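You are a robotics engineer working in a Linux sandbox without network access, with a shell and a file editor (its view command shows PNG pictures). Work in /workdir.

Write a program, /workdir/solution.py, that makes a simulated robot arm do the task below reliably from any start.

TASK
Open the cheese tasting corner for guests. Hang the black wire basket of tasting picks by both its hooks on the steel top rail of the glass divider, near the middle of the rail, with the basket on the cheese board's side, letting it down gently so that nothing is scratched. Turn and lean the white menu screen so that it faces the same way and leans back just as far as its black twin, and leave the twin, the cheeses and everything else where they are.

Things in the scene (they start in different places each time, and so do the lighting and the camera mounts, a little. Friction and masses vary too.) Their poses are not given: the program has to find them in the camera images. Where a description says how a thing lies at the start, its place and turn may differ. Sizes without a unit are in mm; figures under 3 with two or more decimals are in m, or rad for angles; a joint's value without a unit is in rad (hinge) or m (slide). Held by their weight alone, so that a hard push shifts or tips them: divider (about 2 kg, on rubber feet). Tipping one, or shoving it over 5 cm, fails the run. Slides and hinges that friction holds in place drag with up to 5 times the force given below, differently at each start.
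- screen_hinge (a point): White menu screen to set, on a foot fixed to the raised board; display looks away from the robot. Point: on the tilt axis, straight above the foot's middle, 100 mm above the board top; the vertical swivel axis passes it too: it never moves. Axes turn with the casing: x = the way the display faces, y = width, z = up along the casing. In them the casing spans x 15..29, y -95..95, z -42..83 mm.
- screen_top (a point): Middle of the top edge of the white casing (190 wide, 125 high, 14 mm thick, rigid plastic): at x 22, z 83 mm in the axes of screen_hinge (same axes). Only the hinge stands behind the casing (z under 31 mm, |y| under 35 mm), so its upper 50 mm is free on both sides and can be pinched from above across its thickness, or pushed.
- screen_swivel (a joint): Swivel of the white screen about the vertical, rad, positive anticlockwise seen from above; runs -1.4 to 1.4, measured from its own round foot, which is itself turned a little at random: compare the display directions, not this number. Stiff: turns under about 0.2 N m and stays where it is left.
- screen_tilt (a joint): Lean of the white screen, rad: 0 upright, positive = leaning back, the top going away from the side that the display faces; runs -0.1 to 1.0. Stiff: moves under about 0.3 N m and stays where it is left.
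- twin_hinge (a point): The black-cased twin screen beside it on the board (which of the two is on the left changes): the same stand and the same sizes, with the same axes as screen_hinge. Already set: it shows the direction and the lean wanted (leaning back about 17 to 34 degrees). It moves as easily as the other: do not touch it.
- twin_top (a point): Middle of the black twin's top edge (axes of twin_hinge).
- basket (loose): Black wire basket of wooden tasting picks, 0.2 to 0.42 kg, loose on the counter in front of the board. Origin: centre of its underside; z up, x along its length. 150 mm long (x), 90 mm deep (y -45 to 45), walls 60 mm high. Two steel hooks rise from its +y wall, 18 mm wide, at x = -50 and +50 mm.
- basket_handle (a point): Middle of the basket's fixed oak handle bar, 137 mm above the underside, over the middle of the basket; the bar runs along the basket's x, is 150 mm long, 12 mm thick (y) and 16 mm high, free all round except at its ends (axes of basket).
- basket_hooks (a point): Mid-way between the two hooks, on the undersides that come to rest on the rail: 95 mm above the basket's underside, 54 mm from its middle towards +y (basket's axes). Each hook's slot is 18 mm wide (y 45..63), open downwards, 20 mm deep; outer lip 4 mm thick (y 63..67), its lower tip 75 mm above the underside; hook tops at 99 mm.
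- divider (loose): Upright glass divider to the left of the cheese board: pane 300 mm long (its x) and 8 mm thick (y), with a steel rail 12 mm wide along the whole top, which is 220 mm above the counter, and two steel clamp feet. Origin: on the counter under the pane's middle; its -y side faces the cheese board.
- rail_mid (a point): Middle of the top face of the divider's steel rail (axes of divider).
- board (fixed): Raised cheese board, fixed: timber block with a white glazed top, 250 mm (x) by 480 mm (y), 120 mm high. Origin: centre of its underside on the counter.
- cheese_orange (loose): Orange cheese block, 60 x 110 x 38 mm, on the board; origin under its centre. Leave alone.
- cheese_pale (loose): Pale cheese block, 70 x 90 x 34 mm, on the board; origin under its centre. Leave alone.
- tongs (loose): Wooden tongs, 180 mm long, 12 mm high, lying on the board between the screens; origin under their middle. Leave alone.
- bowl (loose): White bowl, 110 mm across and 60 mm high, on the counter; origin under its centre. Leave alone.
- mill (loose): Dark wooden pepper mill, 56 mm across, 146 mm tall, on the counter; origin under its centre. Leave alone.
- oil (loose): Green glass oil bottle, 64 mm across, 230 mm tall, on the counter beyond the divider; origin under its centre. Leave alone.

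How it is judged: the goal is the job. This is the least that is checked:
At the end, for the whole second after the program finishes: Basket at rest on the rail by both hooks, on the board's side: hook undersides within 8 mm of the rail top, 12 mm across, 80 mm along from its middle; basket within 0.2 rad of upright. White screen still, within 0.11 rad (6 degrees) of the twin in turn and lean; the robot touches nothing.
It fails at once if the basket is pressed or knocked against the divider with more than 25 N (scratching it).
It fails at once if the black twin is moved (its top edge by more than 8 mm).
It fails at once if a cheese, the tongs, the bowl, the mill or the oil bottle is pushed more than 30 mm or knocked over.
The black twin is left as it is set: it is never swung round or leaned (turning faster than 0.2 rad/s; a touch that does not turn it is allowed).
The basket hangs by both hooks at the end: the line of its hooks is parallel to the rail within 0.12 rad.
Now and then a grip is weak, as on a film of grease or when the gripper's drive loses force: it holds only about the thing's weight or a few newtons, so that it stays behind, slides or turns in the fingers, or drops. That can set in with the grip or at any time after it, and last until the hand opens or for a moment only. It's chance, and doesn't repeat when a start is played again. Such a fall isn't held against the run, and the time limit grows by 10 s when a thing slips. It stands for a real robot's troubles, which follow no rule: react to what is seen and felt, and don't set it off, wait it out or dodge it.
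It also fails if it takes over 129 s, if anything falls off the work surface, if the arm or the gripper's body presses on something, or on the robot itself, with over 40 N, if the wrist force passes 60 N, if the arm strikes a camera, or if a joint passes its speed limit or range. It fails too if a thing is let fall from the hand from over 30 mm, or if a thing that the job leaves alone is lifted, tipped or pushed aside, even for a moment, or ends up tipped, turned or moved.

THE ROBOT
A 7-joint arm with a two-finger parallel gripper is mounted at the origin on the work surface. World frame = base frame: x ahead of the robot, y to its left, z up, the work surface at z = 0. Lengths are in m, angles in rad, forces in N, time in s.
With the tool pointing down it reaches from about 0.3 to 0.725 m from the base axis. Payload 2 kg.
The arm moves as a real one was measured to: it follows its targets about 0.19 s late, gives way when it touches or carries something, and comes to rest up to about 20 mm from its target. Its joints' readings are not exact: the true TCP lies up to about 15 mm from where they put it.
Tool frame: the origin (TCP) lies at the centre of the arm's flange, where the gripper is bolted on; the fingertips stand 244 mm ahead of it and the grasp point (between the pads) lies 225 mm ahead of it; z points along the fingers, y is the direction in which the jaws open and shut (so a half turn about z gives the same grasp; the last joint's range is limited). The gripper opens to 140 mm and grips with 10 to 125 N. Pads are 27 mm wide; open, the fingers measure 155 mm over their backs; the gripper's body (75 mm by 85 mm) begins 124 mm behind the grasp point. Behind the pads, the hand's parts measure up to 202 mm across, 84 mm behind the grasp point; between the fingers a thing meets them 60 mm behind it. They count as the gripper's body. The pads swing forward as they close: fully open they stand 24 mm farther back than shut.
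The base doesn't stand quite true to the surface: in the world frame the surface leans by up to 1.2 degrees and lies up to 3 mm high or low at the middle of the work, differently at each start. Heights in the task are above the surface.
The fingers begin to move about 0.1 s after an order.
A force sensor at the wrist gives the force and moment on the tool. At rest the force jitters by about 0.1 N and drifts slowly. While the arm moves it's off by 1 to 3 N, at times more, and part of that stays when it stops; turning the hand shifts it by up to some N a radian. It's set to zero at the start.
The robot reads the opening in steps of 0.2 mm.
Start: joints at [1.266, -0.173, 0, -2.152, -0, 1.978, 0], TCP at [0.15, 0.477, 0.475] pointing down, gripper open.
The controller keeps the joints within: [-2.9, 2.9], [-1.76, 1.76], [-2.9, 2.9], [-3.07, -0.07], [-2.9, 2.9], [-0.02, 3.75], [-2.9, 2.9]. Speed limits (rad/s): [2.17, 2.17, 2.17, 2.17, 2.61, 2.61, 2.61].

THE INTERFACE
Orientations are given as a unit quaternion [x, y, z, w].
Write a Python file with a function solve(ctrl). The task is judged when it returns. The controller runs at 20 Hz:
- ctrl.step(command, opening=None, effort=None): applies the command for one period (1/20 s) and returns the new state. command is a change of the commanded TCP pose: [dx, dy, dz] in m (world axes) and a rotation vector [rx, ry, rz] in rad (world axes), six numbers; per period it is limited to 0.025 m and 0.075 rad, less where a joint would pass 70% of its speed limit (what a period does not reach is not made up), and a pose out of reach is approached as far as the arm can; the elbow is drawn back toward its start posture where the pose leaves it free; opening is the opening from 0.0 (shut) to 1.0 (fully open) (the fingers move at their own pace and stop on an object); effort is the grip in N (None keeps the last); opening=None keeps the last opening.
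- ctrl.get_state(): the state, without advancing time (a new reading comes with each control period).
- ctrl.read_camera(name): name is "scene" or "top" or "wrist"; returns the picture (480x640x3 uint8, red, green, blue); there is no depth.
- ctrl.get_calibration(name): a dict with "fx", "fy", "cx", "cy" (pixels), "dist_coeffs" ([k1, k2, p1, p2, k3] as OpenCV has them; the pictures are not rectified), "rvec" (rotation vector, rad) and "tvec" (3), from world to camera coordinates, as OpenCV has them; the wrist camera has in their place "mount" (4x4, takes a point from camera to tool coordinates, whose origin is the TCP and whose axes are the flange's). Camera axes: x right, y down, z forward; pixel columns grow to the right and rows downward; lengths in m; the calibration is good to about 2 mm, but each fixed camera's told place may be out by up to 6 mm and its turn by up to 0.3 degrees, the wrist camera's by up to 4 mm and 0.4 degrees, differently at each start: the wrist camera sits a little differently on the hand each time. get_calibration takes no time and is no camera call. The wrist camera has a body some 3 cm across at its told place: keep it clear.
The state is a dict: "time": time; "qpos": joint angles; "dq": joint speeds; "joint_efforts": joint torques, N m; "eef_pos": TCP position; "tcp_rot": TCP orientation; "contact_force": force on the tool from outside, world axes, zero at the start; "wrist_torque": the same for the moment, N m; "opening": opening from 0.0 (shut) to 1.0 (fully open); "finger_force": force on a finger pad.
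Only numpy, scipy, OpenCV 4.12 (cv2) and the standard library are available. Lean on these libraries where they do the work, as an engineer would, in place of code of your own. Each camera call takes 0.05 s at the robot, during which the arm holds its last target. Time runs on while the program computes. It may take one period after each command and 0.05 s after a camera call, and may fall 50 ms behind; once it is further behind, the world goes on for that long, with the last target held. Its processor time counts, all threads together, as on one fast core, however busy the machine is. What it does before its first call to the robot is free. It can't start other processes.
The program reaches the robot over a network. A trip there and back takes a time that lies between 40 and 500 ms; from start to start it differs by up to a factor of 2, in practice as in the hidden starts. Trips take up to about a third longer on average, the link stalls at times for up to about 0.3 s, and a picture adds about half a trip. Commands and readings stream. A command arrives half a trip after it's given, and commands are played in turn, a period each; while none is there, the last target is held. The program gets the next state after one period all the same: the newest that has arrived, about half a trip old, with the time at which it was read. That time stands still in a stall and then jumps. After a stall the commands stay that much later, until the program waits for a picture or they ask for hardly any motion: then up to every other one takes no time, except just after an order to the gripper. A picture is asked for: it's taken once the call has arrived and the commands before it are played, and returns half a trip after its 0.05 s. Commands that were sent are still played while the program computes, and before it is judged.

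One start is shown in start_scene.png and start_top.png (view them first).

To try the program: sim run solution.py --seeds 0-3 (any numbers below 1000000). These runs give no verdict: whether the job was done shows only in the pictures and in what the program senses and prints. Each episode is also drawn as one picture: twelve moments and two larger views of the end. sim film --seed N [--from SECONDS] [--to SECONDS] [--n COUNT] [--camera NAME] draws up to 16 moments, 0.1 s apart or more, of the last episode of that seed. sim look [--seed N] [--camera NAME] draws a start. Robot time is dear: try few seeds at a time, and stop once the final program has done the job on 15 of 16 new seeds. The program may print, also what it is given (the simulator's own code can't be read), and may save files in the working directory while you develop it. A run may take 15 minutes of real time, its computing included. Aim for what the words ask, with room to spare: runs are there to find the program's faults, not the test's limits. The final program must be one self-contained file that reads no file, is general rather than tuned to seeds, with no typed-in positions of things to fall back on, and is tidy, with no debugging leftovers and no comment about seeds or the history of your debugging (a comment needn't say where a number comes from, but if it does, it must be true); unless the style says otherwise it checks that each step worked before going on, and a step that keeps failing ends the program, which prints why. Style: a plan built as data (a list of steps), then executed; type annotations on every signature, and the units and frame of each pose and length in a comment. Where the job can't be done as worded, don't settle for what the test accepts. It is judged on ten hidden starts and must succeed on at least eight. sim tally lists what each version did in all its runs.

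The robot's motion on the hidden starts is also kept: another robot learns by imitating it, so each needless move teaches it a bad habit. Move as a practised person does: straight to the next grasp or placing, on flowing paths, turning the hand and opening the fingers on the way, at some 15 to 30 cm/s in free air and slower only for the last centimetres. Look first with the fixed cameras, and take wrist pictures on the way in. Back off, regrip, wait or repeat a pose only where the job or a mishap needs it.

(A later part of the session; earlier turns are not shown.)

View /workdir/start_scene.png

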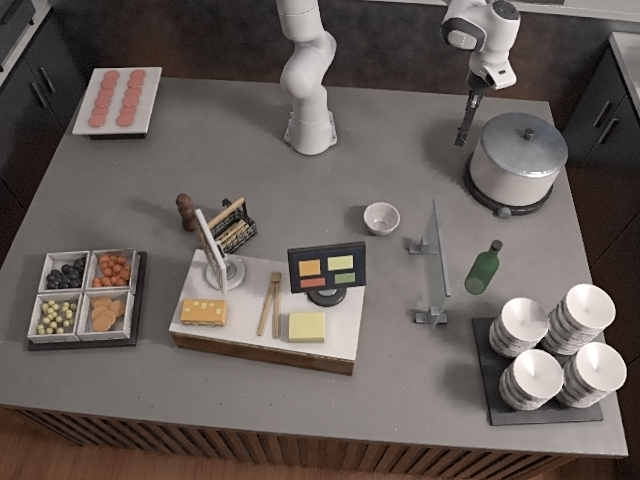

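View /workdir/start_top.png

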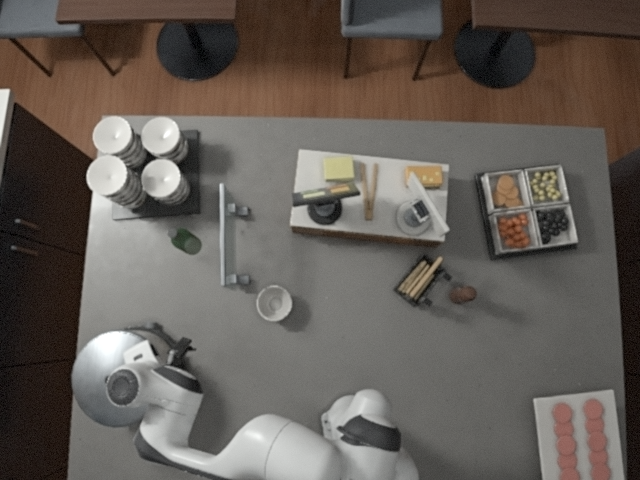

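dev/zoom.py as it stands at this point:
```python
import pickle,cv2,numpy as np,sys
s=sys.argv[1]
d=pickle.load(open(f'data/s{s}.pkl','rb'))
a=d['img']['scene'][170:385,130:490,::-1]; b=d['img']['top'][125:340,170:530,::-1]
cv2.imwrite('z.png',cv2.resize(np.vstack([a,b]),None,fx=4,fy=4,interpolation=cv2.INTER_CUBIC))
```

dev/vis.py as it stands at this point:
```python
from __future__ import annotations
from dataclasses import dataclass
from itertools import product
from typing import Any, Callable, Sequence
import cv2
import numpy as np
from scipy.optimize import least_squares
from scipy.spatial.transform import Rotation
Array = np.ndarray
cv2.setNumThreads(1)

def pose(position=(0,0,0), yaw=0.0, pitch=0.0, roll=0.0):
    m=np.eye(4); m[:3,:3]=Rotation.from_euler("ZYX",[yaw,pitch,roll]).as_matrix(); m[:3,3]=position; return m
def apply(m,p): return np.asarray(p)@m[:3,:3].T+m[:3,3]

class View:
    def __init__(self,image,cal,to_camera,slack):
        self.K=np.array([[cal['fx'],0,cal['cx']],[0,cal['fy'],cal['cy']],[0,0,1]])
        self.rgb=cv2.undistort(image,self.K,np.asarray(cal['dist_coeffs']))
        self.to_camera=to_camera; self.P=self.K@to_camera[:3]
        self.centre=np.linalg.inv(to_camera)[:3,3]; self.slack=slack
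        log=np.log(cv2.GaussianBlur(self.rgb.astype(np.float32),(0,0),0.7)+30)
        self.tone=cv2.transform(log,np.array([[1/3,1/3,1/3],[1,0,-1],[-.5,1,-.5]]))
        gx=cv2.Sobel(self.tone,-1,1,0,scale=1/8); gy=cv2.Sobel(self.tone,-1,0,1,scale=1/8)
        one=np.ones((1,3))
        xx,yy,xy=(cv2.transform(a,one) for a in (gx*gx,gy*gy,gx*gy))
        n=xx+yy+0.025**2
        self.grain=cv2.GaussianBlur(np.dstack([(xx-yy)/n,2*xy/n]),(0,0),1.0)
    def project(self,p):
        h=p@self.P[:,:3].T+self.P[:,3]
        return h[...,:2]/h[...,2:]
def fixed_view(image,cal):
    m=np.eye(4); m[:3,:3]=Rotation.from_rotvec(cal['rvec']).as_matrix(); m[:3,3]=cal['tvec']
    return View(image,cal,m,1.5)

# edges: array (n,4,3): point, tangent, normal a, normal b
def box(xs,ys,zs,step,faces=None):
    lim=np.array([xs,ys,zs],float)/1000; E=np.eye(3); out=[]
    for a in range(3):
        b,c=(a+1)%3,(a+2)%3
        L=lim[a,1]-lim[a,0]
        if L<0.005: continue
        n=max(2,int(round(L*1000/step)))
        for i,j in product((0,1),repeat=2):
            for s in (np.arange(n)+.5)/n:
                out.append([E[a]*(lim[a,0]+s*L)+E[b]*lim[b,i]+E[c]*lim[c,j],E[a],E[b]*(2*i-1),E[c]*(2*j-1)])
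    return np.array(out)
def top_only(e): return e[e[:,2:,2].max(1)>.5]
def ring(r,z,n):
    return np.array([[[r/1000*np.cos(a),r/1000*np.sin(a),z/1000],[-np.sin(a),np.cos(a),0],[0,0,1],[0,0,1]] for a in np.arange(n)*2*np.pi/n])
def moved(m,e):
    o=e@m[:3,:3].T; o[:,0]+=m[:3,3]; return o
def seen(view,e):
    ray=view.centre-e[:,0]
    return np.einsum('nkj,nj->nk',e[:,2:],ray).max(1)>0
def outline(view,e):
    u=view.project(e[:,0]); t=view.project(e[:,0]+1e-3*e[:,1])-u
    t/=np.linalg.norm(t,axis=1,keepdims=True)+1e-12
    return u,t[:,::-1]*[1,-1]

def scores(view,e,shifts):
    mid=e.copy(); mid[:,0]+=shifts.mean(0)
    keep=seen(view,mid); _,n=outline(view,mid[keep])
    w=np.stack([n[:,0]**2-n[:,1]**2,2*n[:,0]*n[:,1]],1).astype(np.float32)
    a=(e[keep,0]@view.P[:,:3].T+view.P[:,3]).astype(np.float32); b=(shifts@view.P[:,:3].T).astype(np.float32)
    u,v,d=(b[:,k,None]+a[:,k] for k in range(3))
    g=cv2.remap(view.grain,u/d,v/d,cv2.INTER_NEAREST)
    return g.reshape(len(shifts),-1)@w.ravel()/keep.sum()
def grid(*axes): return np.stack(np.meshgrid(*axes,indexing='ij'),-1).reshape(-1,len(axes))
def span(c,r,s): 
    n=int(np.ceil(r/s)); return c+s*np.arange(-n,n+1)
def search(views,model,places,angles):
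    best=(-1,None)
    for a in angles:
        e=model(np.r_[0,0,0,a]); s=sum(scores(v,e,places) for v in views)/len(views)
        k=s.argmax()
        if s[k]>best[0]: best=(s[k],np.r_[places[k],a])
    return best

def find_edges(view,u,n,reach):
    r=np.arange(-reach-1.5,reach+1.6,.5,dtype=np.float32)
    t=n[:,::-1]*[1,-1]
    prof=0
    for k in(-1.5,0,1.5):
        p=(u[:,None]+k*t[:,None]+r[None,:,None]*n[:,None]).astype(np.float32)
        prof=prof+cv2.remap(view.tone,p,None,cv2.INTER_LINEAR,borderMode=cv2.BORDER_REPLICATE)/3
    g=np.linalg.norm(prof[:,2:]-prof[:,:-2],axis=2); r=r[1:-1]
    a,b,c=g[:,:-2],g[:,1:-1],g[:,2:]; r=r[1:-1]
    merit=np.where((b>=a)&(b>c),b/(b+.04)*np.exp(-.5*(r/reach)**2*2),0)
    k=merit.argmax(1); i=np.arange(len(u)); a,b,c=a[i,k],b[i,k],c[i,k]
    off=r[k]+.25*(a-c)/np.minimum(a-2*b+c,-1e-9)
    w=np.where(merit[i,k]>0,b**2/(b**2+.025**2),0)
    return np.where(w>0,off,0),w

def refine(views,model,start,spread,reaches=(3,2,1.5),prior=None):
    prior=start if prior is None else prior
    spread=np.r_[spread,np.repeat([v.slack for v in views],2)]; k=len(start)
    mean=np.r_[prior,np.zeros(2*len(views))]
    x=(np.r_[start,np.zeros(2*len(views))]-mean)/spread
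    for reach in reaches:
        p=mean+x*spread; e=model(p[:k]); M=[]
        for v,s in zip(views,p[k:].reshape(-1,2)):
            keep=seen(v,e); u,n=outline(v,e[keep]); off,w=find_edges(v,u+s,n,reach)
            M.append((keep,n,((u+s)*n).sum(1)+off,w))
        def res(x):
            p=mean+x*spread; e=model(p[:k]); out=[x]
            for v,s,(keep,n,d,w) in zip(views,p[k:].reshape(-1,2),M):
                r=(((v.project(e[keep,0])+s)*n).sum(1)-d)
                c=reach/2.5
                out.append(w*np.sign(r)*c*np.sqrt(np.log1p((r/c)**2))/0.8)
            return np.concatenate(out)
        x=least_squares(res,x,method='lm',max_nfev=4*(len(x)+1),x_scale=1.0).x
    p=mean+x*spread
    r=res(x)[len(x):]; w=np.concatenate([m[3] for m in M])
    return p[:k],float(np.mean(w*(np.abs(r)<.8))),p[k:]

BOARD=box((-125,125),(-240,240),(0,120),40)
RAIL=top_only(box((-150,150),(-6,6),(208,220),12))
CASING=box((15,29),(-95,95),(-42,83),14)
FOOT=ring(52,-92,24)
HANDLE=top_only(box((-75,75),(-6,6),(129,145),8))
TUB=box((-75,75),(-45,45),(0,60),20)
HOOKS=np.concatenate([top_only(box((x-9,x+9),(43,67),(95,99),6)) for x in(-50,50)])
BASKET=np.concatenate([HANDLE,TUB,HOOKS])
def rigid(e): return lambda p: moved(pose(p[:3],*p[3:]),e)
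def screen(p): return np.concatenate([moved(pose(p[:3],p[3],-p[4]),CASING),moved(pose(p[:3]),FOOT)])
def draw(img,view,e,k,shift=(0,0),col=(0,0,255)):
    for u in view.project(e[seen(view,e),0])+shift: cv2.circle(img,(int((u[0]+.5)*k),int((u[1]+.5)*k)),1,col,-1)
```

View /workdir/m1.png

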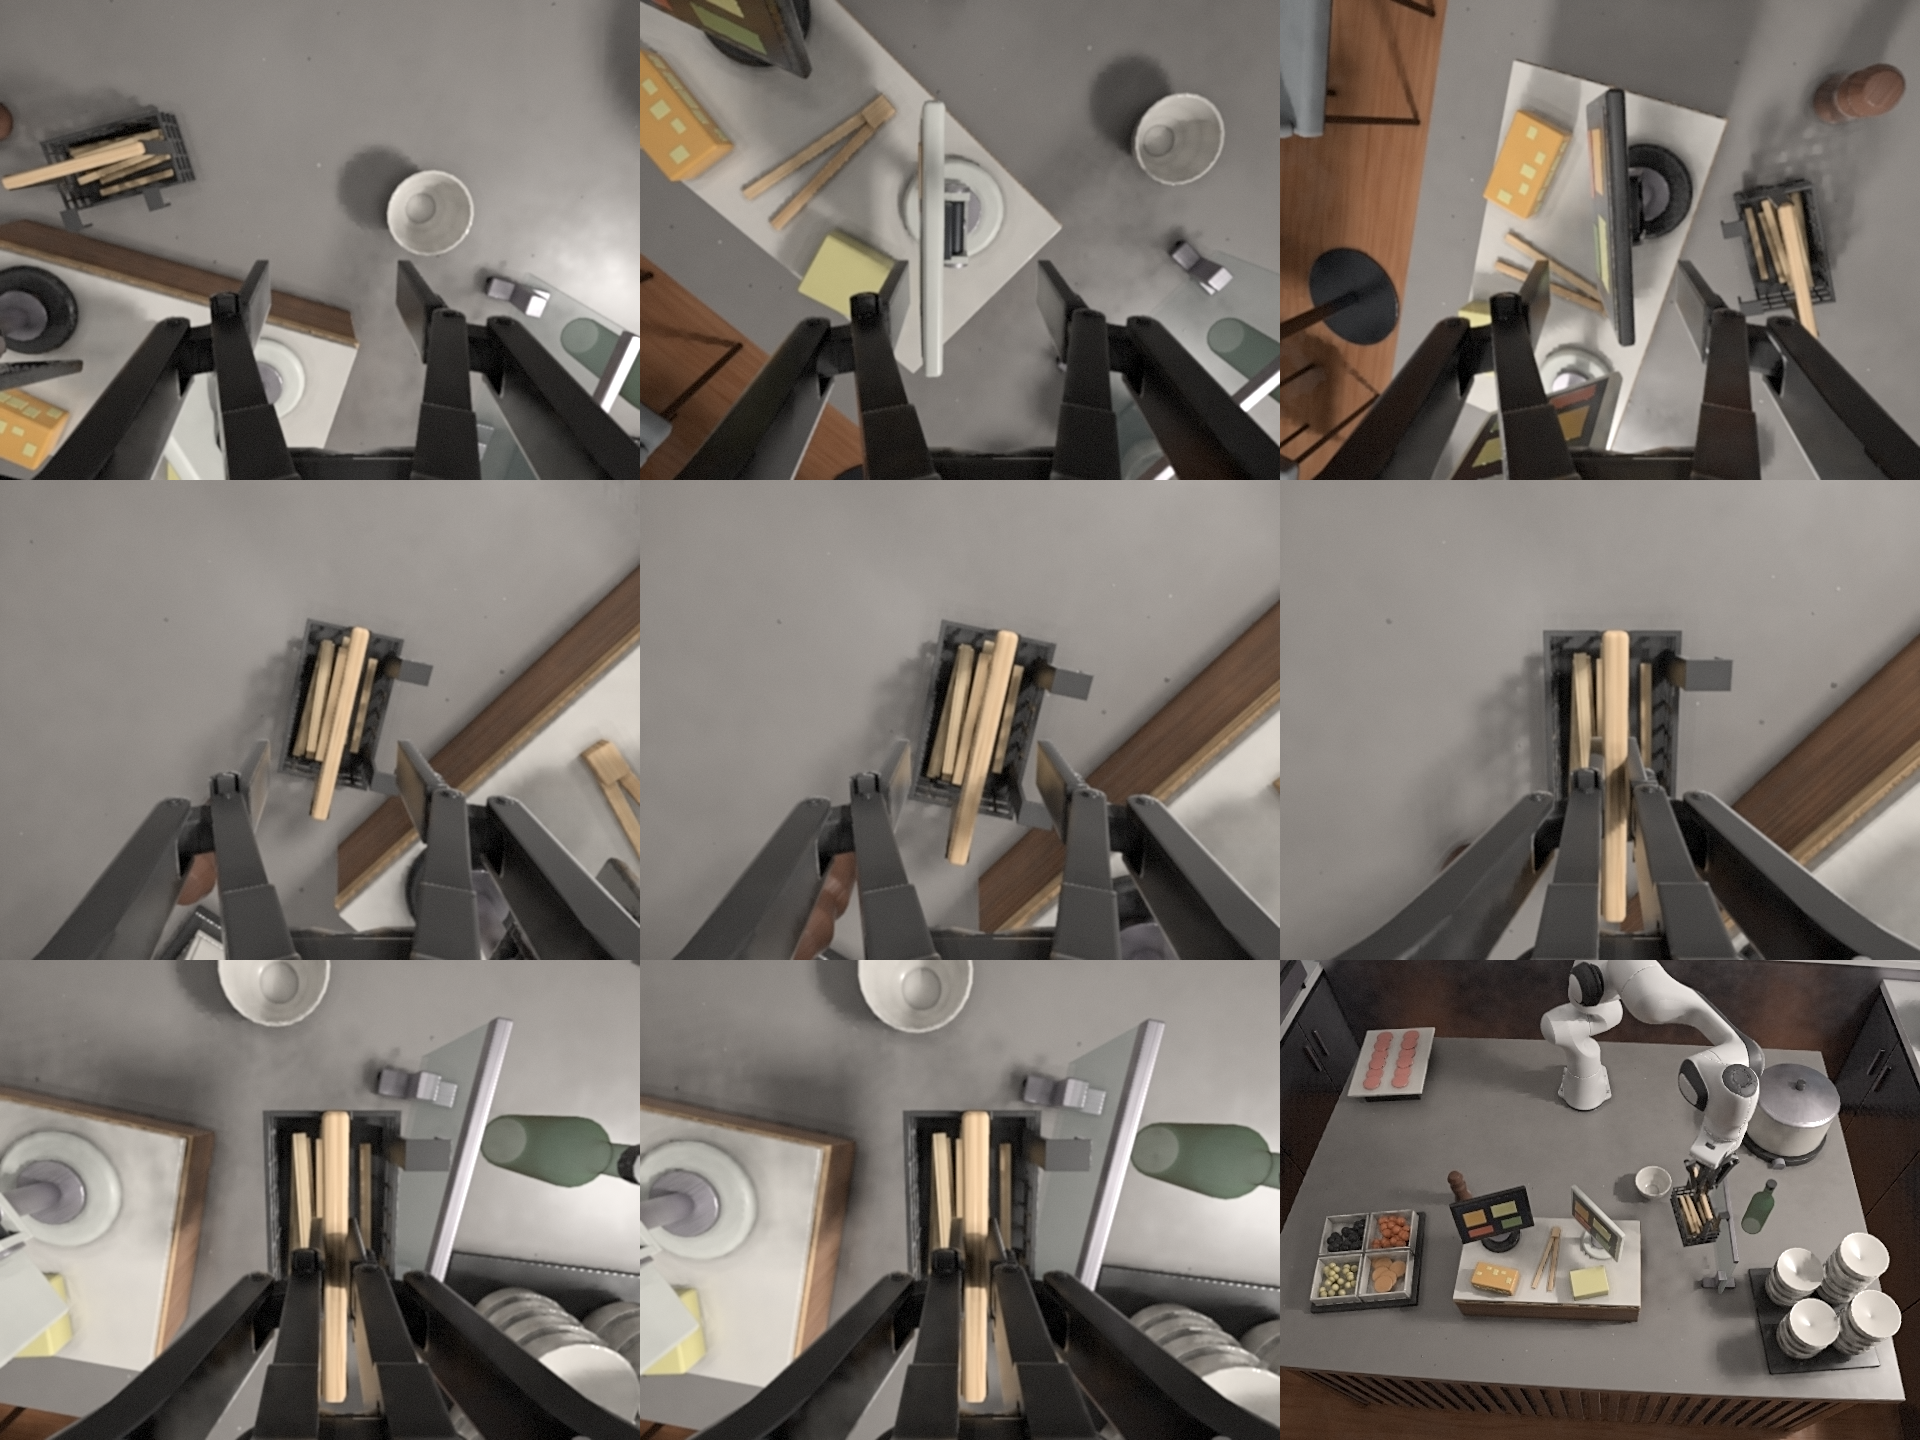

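```bash
cd /workdir; cat > dev/t2.py <<'E'
import sys,pickle,time; sys.path.insert(0,'dev')
from vis import *
np.set_printoptions(precision=4,suppress=True,linewidth=200)
d=pickle.load(open('data/r3.pkl','rb'))
W=[p for p in d['pics'] if p[0]=='wrist']
a=cv2.resize(W[6][1][40:340,240:540,::-1],None,fx=3.2,fy=3.2,interpolation=cv2.INTER_CUBIC)
b=cv2.resize(W[1][1][90:390,170:470,::-1],None,fx=3.2,fy=3.2,interpolation=cv2.INTER_CUBIC)
T=[]
for s in range(16):
    d=pickle.load(open(f'data/s{s}.pkl','rb'))
    V=[fixed_view(d['img'][n],d['cal'][n]) for n in('scene','top')]
    m=rigid(top_only(BOARD))
    sc,b0=search(V,m,grid(span(.65,.25,.008),span(0,.35,.008),[0]),span(0,.3,.04)[:,None])
    out=[]
    for v in V:
        v.slack=1e-3
        sc,bb=search([v],m,grid(span(b0[0],.024,.003),span(b0[1],.024,.003),[0]),span(b0[3],.04,.01)[:,None])
        bb,q,sh=refine([v],m,bb,[.02,.02,1e-5,.1],(3,2,1.5)); out.append(bb)
        H=v.P@pose(bb[:3],bb[3])@np.array([[0,-.0005,.15],[-.0005,0,.26],[0,0,0.12],[0,0,1]])[:, [1,0,2]]
        H=v.P@pose(bb[:3],bb[3])@np.array([[0,-.0005,.15],[-.0005,0,.26],[0,0,0.12],[0,0,1]])
        T.append(cv2.warpPerspective(v.rgb[...,::-1],H,(1040,600),flags=cv2.INTER_CUBIC|cv2.WARP_INVERSE_MAP))
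    print(s,out[0],out[1]-out[0])
T=np.array(T,float)
m=np.hstack([T[0::2].mean(0)[:,40:1000],T[1::2].mean(0)[:,40:1000]]).astype(np.uint8)
for x0 in(0,960):
    for y in(200,760): cv2.drawMarker(m,(x0+y,410),(0,0,255)); cv2.circle(m,(x0+y,410),104,(0,0,255))
cv2.imwrite('m1.png',np.vstack([np.hstack([a,b]),m]))
E
python3 dev/t2.py
```

View /workdir/m1.png

```text
0 [ 0.6868 -0.0957  0.     -0.0941] [ 0.0119  0.0003  0.     -0.0085]
1 [ 0.716  -0.0248 -0.      0.1156] [-0.0191  0.0102 -0.     -0.0264]
2 [ 0.7123 -0.0443 -0.     -0.0745] [ 0.0057 -0.0073  0.     -0.0129]
3 [ 0.6942 -0.0404 -0.      0.0196] [-0.0013 -0.0044  0.     -0.0046]
4 [ 0.6836 -0.0601  0.     -0.0808] [ 0.0036  0.0053 -0.     -0.0049]
5 [ 0.6897 -0.1465 -0.     -0.0338] [-0.0066  0.0057  0.     -0.0167]
6 [ 0.7009 -0.0475 -0.     -0.0192] [-0.0076 -0.002   0.     -0.0047]
7 [ 0.6962 -0.0932 -0.     -0.0512] [ 0.0088 -0.0046  0.     -0.0063]
8 [ 0.7216 -0.0369 -0.      0.0552] [-0.0094 -0.003   0.      0.0027]
9 [ 0.7211 -0.0125 -0.      0.0555] [ 0.0048 -0.0048  0.     -0.0013]
10 [ 0.6818 -0.072  -0.     -0.0683] [-0.0072 -0.0056 -0.     -0.0051]
11 [ 0.6836 -0.0295 -0.     -0.0928] [-0.0055  0.0036  0.      0.0007]
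12 [ 0.6813 -0.0365 -0.     -0.0698] [-0.0046  0.0058  0.      0.0034]
13 [ 0.6926 -0.0388 -0.     -0.027 ] [ 0.0049  0.004   0.     -0.0228]
14 [ 0.6985 -0.0477  0.      0.0512] [-0.0059 -0.0015  0.      0.0276]
15 [ 0.7156 -0.0615 -0.     -0.0864] [-0.0049  0.004  -0.     -0.0075]
```

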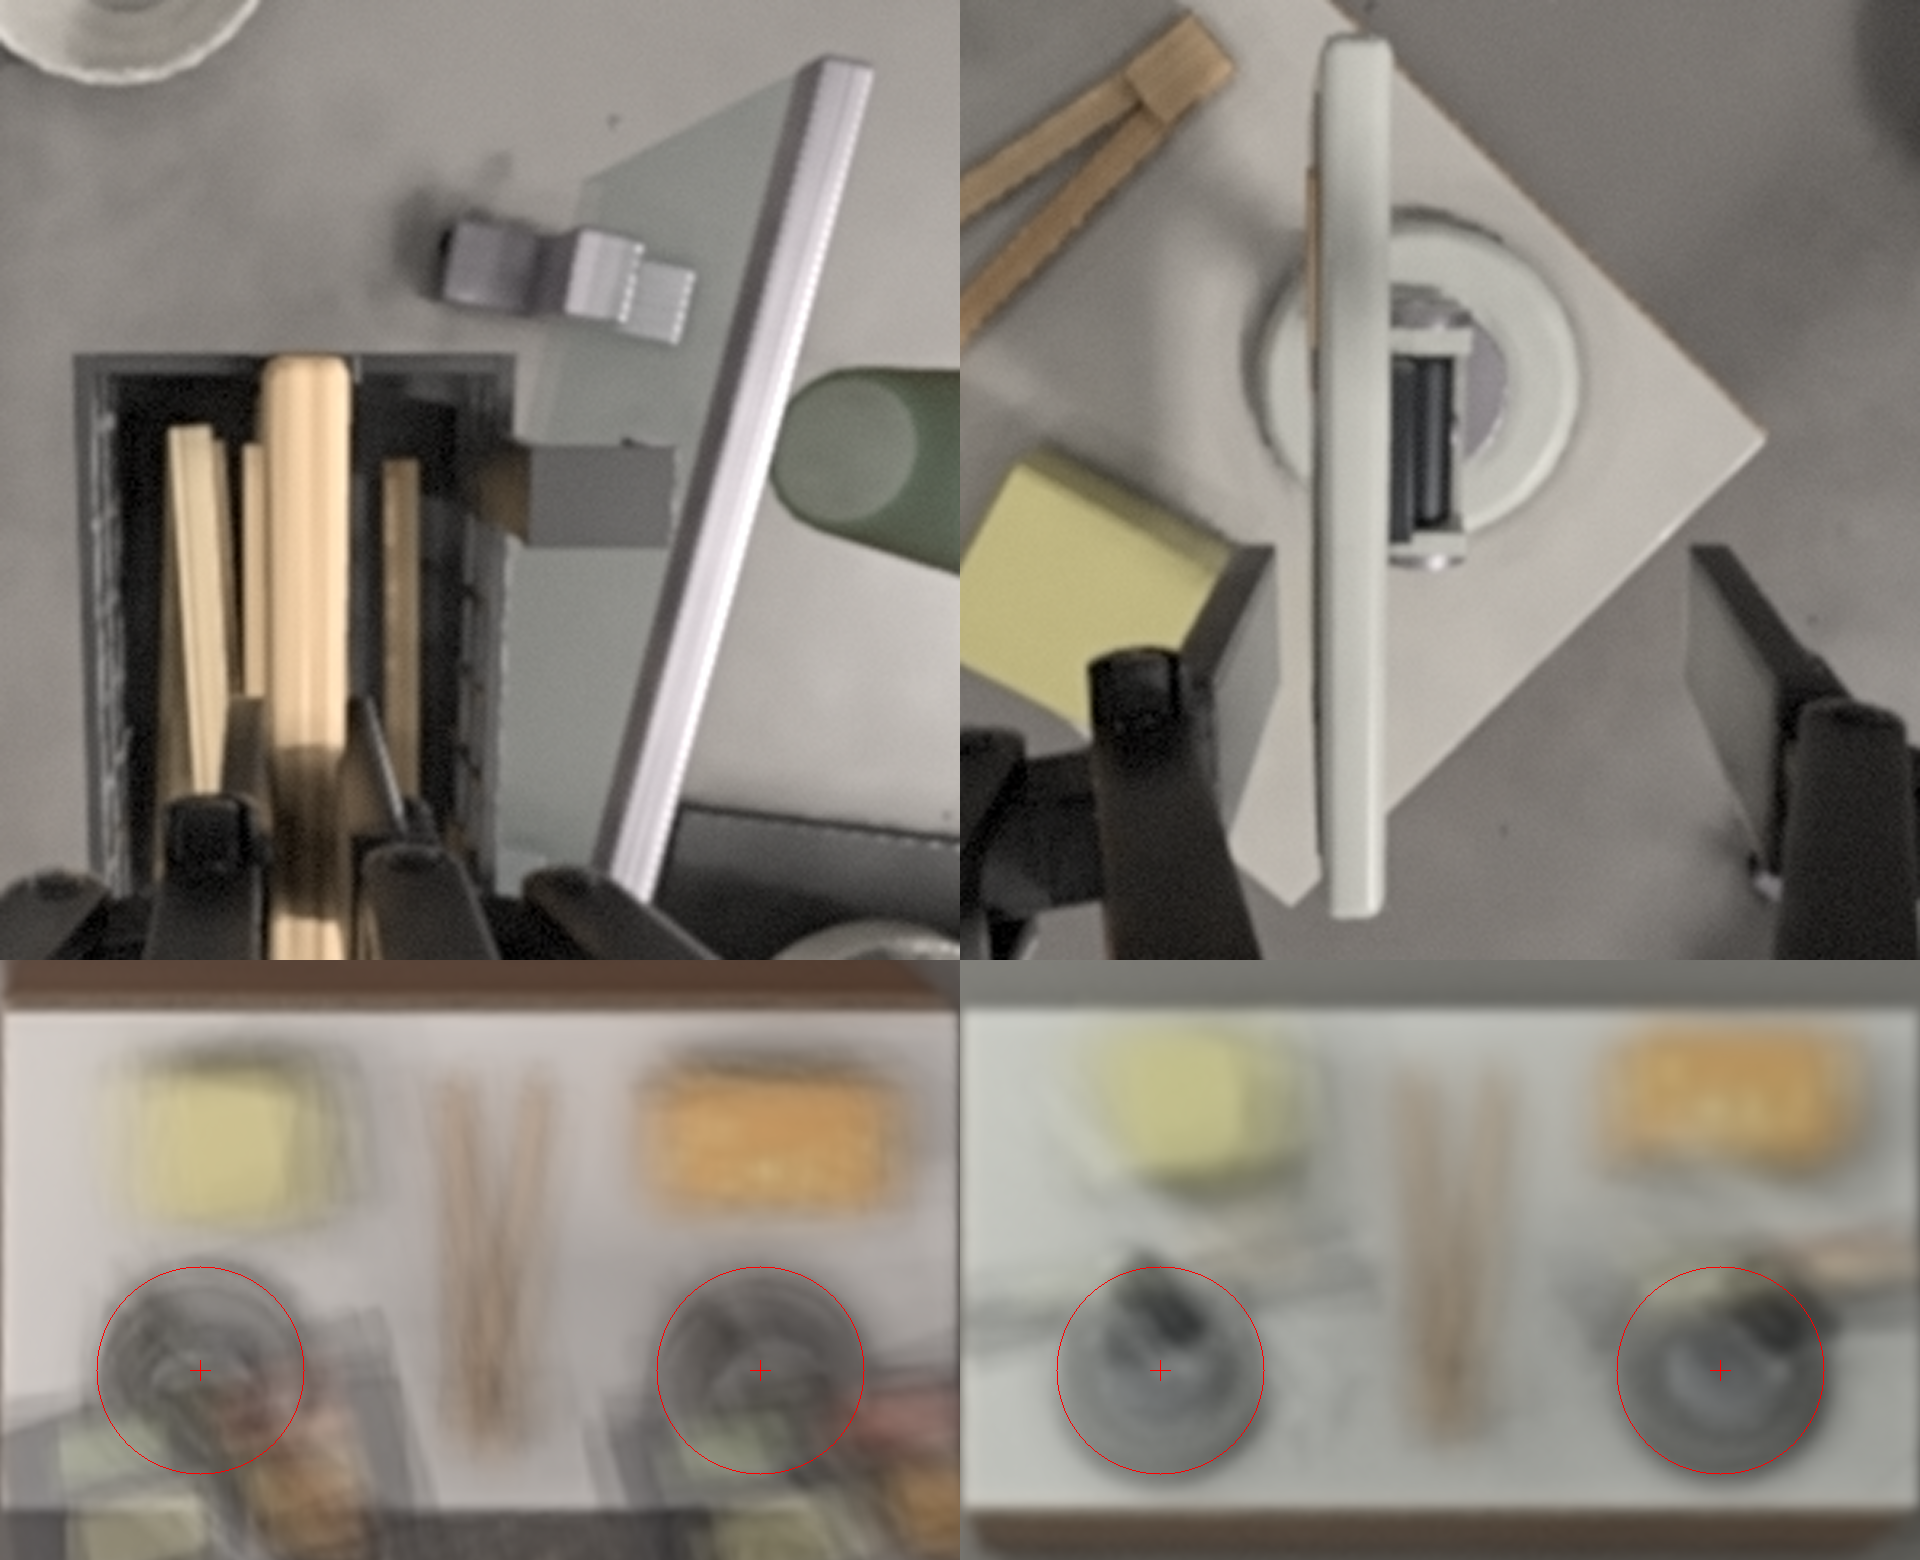

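```bash
cd /workdir; python3 - <<'E'
s=open('dev/vis.py').read()
a=s.index("        log=np.log"); b=s.index("        gx=")
s=s[:a]+"""        smooth=cv2.GaussianBlur(self.rgb.astype(np.float32),(0,0),0.7)
        self.tone=cv2.transform(smooth,np.array([[1/3,1/3,1/3],[1,0,-1],[-.5,1,-.5]]))
"""+s[b:]
s=s.replace("0.025**2\n        self.grain","3.5**2\n        self.grain")
s=s.replace("return np.einsum('nkj,nj->nk',e[:,2:],ray).max(1)>0","f=np.einsum('nkj,nj->nk',e[:,2:],ray)>0\n    return f[:,0]!=f[:,1]")
s=s.replace("def top_only(e): return e[e[:,2:,2].max(1)>.5]","""def patch(xs,ys,zs,step,axis):
    e=box(xs,ys,zs,step); e=e[e[:,2:,axis].max(1)>.5]; e[:,2]=np.eye(3)[axis]; e[:,3]=0
    return e""")
s=s.replace("[0,0,1],[0,0,1]]","[0,0,1],[0,0,0]]")
a=s.index("def find_edges"); b=s.index("def rigid")
s=s[:a]+'''def find_edges(view,u,n,reach):
    r=np.arange(-2*reach-1,2*reach+1.1,.5,dtype=np.float32)
    t=n[:,::-1]*[1,-1]
    prof=0
    for k in(-1.5,0,1.5):
        p=(u[:,None]+k*t[:,None]+r[None,:,None]*n[:,None]).astype(np.float32)
        prof=prof+cv2.remap(view.tone,p,None,cv2.INTER_LINEAR,borderMode=cv2.BORDER_REPLICATE)/3
    g=np.linalg.norm(prof[:,2:]-prof[:,:-2],axis=2)
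    a,b,c=g[:,:-2],g[:,1:-1],g[:,2:]; r=r[2:-2]
    merit=np.where((b>=a)&(b>c),b**2/(b**2+6**2)*np.exp(-.5*(r/reach)**2),0)
    k=merit.argmax(1); i=np.arange(len(u)); a,b,c=a[i,k],b[i,k],c[i,k]
    off=r[k]+np.clip(.25*(a-c)/np.minimum(a-2*b+c,-1e-9),-.5,.5)
    return off,merit[i,k]

from scipy.optimize import approx_fprime
def refine(views,model,start,spread,reaches=(2.5,2,1.5,1.5,1,1,1,1),prior=None):
    prior=start if prior is None else prior
    spread=np.r_[spread,np.repeat([v.slack for v in views],2)]; k=len(start)
    mean=np.r_[prior,np.zeros(2*len(views))]
    x=(np.r_[start,np.zeros(2*len(views))]-mean)/spread
    for reach in reaches:
        p=mean+x*spread; e=model(p[:k]); M=[]
        for v,s in zip(views,p[k:].reshape(-1,2)):
            keep=seen(v,e); u,n=outline(v,e[keep]); off,w=find_edges(v,u+s,n,reach)
            M.append((keep,n,((u+s)*n).sum(1)+off,w))
        def res(x):
            p=mean+x*spread; e=model(p[:k]); out=[x]
            for v,s,(keep,n,d,w) in zip(views,p[k:].reshape(-1,2),M):
                out.append((((v.project(e[keep,0])+s)*n).sum(1)-d)*np.sqrt(w)/0.7)
            return np.concatenate(out)
        x=x-np.linalg.lstsq(approx_fprime(x,res,1e-4),res(x),rcond=None)[0]
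    p=mean+x*spread
    return p[:k],float(np.mean(np.concatenate([m[3] for m in M]))),p[k:]

BOARD=patch((-125,125),(-240,240),(120,120),20,2)
RAIL=box((-150,150),(-6,6),(208,220),12)
CASING=box((15,29),(-95,95),(-42,83),10)
FOOT=ring(52,-95,30)
HANDLE=box((-75,75),(-6,6),(129,145),8)
TUB=box((-75,75),(-45,45),(0,60),16)
HOOKS=np.concatenate([patch((x-9,x+9),(43,67),(99,99),6,2) for x in(-50,50)])
BASKET=np.concatenate([HANDLE,TUB,HOOKS])
'''+s[b:]
open('dev/vis.py','w').write(s)
E
cat > dev/t3.py <<'E'
import sys,pickle,time; sys.path.insert(0,'dev')
from vis import *
np.set_printoptions(precision=4,suppress=True,linewidth=200)
T=[];U=[]
for s in range(16):
    d=pickle.load(open(f'data/s{s}.pkl','rb'))
    V=[fixed_view(d['img'][n],d['cal'][n]) for n in('scene','top')]
    m=rigid(BOARD)
    sc,b0=search(V,m,grid(span(.65,.25,.008),span(0,.35,.008),[0]),span(0,.3,.04)[:,None])
    out=[];Q=[]
    for v in V:
        v.slack=1e-3
        sc,bb=search([v],m,grid(span(b0[0],.024,.003),span(b0[1],.024,.003),[0]),span(b0[3],.04,.01)[:,None])
        bb,q,sh=refine([v],m,bb,[.02,.02,1e-5,.1]); out.append(bb);Q.append(q)
    b=np.mean(out,0);B=pose(b[:3],b[3])
    for v,o in zip(V,out):
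        C=pose(o[:3],o[3])@np.linalg.inv(B); v.to_camera=v.to_camera@C; v.P=v.K@v.to_camera[:3]; v.centre=np.linalg.inv(v.to_camera)[:3,3]; v.slack=.5
    print(s,out[0],out[1]-out[0],np.array(Q))
    for side in(-1,1):
        sc,k=search(V,screen,apply(B,grid(span(-.056,.02,.004),span(side*.14,.02,.004),[.22])),grid(span(0,1.4,.07),span(.3,.4,.07)))
        k,q,sh=refine(V,screen,k,[.02,.02,.002,.2,.2]); print('   scr',k,round(sc,2),round(q,2),sh,apply(np.linalg.inv(B),k[:3]))
        H=V[0].P@pose(k[:3],k[3],-k[4])@np.array([[0,0,.029],[.00025,0,-.11],[0,-.00025,.1],[0,0,1]])
        (T if k[3]>-.4 else U).append(cv2.warpPerspective(V[0].rgb[...,::-1],H,(880,640),flags=cv2.INTER_CUBIC|cv2.WARP_INVERSE_MAP))
m=np.hstack([np.mean(T,0),np.mean([U[i] for i in(1,3,6,9,10,14)],0)]).astype(np.uint8)
cv2.imwrite('m1.png',np.vstack([m,np.vstack([np.hstack([cv2.resize(t,(220,160)) for t in X[i:i+8]]) for X in(T,U) for i in(0,8)])]))
E
python3 dev/t3.py
```

View /workdir/m1.png

```text
0 [ 0.6867 -0.093   0.     -0.0918] [ 0.0122 -0.0027 -0.     -0.0112] [0.7379 0.9153]
   scr [ 0.628  -0.2288  0.2189 -0.2924  0.466 ] 0.56 0.58 [-0.1037  0.3777 -0.2291  0.3628] [-0.0513 -0.1401  0.2189]
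   scr [ 0.6492  0.0517  0.2197 -1.113   0.0622] 0.44 0.61 [-0.0829 -0.2107 -0.5814 -0.4067] [-0.0575  0.1411  0.2197]
1 [ 0.7116 -0.0264 -0.      0.0933] [-0.0143  0.0116 -0.     -0.0037] [0.6594 0.8103]
   scr [ 0.6557 -0.1651  0.2177  0.1472  0.2403] 0.56 0.64 [0.2402 0.3124 0.3968 0.0709] [-0.0617 -0.1395  0.2177]
   scr [ 0.6379  0.1101  0.2201 -0.6008  0.0041] 0.46 0.57 [ 0.2544 -0.6186  0.236  -0.7742] [-0.0543  0.1361  0.2201]
2 [ 0.712  -0.0444 -0.     -0.0766] [ 0.0066 -0.0074  0.     -0.0119] [0.6684 0.8844]
   scr [ 0.6475 -0.1833  0.2172  0.0007  0.534 ] 0.54 0.56 [ 0.4047  0.0119  0.4014 -0.4102] [-0.0565 -0.1404  0.2172]
   scr [ 0.6662  0.098   0.2183 -0.8819  0.0326] 0.42 0.54 [ 0.0401 -0.0673 -0.1828 -0.1812] [-0.061   0.1415  0.2183]
3 [ 0.6935 -0.0406 -0.      0.0211] [-0.0003 -0.0042  0.     -0.006 ] [0.7086 0.8361]
   scr [ 0.6306 -0.1842  0.2214  0.3288  0.199 ] 0.48 0.53 [ 0.2804 -0.1768  0.371  -0.1801] [-0.0653 -0.1403  0.2214]
   scr [ 0.6372  0.0936  0.2181 -0.8342  0.0921] 0.46 0.5 [ 0.1424  0.0081  0.2245 -0.2684] [-0.0537  0.1373  0.2181]
4 [ 0.6826 -0.0603  0.     -0.081 ] [ 0.005   0.0055 -0.     -0.0053] [0.7709 0.8324]
   scr [ 0.6182 -0.1956  0.2197 -0.0463  0.5406] 0.55 0.6 [ 0.0791 -0.0414  0.0774 -0.1522] [-0.0552 -0.1431  0.2197]
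   scr [ 0.6455  0.0847  0.2206 -0.8366  0.1181] 0.48 0.58 [-0.1664 -0.3588 -0.4691 -0.6833] [-0.0514  0.1385  0.2206]
5 [ 0.6894 -0.1442 -0.     -0.0335] [-0.0066  0.0041 -0.     -0.0163] [0.7638 0.7783]
   scr [ 0.6176 -0.2805  0.2182 -0.6976  0.0921] 0.43 0.63 [ 0.1033 -0.3009  0.0095 -0.386 ] [-0.0628 -0.1411  0.2182]
   scr [0.6262 0.0021 0.2192 0.18   0.3771] 0.53 0.68 [-0.6822 -0.0898 -0.5402 -0.4645] [-0.0659  0.1416  0.2192]
6 [ 0.7003 -0.0472 -0.     -0.0196] [-0.0071 -0.0024  0.     -0.004 ] [0.7615 0.8822]
   scr [ 0.644  -0.1859  0.2182 -0.6075  0.0714] 0.54 0.63 [-0.0777 -0.5496 -0.0479 -0.4357] [-0.0498 -0.1386  0.2182]
   scr [0.6425 0.0852 0.2172 0.3056 0.2459] 0.57 0.64 [ 0.27   -0.0397  0.2219 -0.3269] [-0.0572  0.1324  0.2172]
7 [ 0.6957 -0.0932 -0.     -0.0502] [ 0.0094 -0.0044  0.     -0.0079] [0.7359 0.8701]
   scr [ 0.6302 -0.2324  0.2169  0.0298  0.5491] 0.54 0.56 [ 0.2357 -0.232   0.2437 -0.7228] [-0.0627 -0.1406  0.2169]
   scr [ 0.6539  0.0487  0.219  -0.8138  0.0257] 0.45 0.54 [-0.6542 -0.1521 -0.7432 -0.0123] [-0.0543  0.1414  0.219 ]
8 [ 0.7216 -0.0368 -0.      0.0557] [-0.0092 -0.0029  0.      0.0015] [0.7078 0.8922]
   scr [ 0.6746 -0.1814  0.2182 -0.9281  0.0931] 0.45 0.63 [ 0.07   -0.036  -0.0023 -0.0421] [-0.0505 -0.1406  0.2182]
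   scr [0.6463 0.0979 0.2183 0.0907 0.3476] 0.55 0.64 [-0.4326  0.0133 -0.3439 -0.3128] [-0.0629  0.1399  0.2183]
9 [ 0.7209 -0.0126 -0.      0.0562] [ 0.0055 -0.0046  0.     -0.0017] [0.7223 0.8725]
   scr [ 0.6779 -0.1514  0.2189 -0.5115  0.0739] 0.44 0.54 [ 0.1007 -0.5287  0.1481 -0.7179] [-0.0532 -0.1337  0.2189]
   scr [0.6462 0.1177 0.2176 0.2226 0.2779] 0.54 0.66 [0.3385 0.2908 0.2299 0.2024] [-0.07    0.1367  0.2176]
10 [ 0.6811 -0.0723 -0.     -0.0683] [-0.0063 -0.0053 -0.     -0.0051] [0.7359 0.8033]
   scr [ 0.6119 -0.2151  0.2202  0.1887  0.3214] 0.48 0.53 [ 0.3043 -0.1398  0.3723 -0.3324] [-0.056  -0.1444  0.2202]
   scr [ 0.6273  0.0704  0.2202 -0.7024  0.0429] 0.41 0.48 [-0.4026 -0.4372 -0.7133 -0.8069] [-0.0608  0.1415  0.2202]
11 [ 0.6862 -0.0296 -0.     -0.112 ] [-0.0071  0.0036  0.      0.021 ] [0.7054 0.9082]
   scr [ 0.6076 -0.1558  0.2173 -1.081   0.0348] 0.48 0.63 [-0.2475  0.1436 -0.0669  0.1233] [-0.0617 -0.1349  0.2173]
   scr [0.6384 0.1159 0.2181 0.1658 0.3986] 0.53 0.63 [ 0.2941 -0.5252  0.1511 -0.9056] [-0.0586  0.1386  0.2181]
12 [ 0.6811 -0.0361 -0.     -0.0714] [-0.0035  0.0053  0.      0.0051] [0.7726 0.9052]
   scr [ 0.6065 -0.1719  0.2196  0.0335  0.4153] 0.51 0.62 [ 0.3713 -0.303   0.3863 -0.6023] [-0.0632 -0.1431  0.2196]
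   scr [ 0.6398  0.1112  0.2205 -1.1604  0.0533] 0.4 0.5 [ 0.2006 -0.0132  0.0052 -0.087 ] [-0.0494  0.1417  0.2205]
13 [ 0.6886 -0.0388 -0.     -0.0472] [ 0.0091  0.0039  0.     -0.0035] [0.7472 0.9101]
   scr [ 0.6221 -0.1723  0.2182  0.0845  0.4035] 0.53 0.6 [ 0.4318 -0.2395  0.5018 -0.5478] [-0.0643 -0.1387  0.2182]
   scr [ 0.6451  0.1003  0.2195 -0.9689  0.1433] 0.46 0.55 [-0.3127  0.0629 -0.5262  0.1224] [-0.0547  0.1347  0.2195]
14 [ 0.6937 -0.0485 -0.      0.0724] [-0.0008 -0.0009  0.      0.0054] [0.6815 0.8686]
   scr [ 0.6701 -0.2049  0.2189 -0.5583  0.3611] 0.45 0.46 [-0.1891  0.0236 -0.2032 -0.0635] [-0.0348 -0.1538  0.2189]
   scr [0.6226 0.0876 0.2188 0.1115 0.3584] 0.47 0.62 [-0.4173 -0.2103 -0.373  -0.4391] [-0.0602  0.1414  0.2188]
15 [ 0.716  -0.054  -0.     -0.0847] [-0.0052 -0.0034 -0.     -0.0087] [0.6229 0.7906]
   scr [ 0.6451 -0.1953  0.2178 -0.7214 -0.0255] 0.4 0.59 [-0.3007 -0.1617 -0.5289 -0.2779] [-0.0556 -0.1451  0.2178]
   scr [0.6617 0.0854 0.2172 0.2695 0.3186] 0.48 0.56 [-0.1912  0.4383 -0.255   0.469 ] [-0.0641  0.136   0.2172]
```

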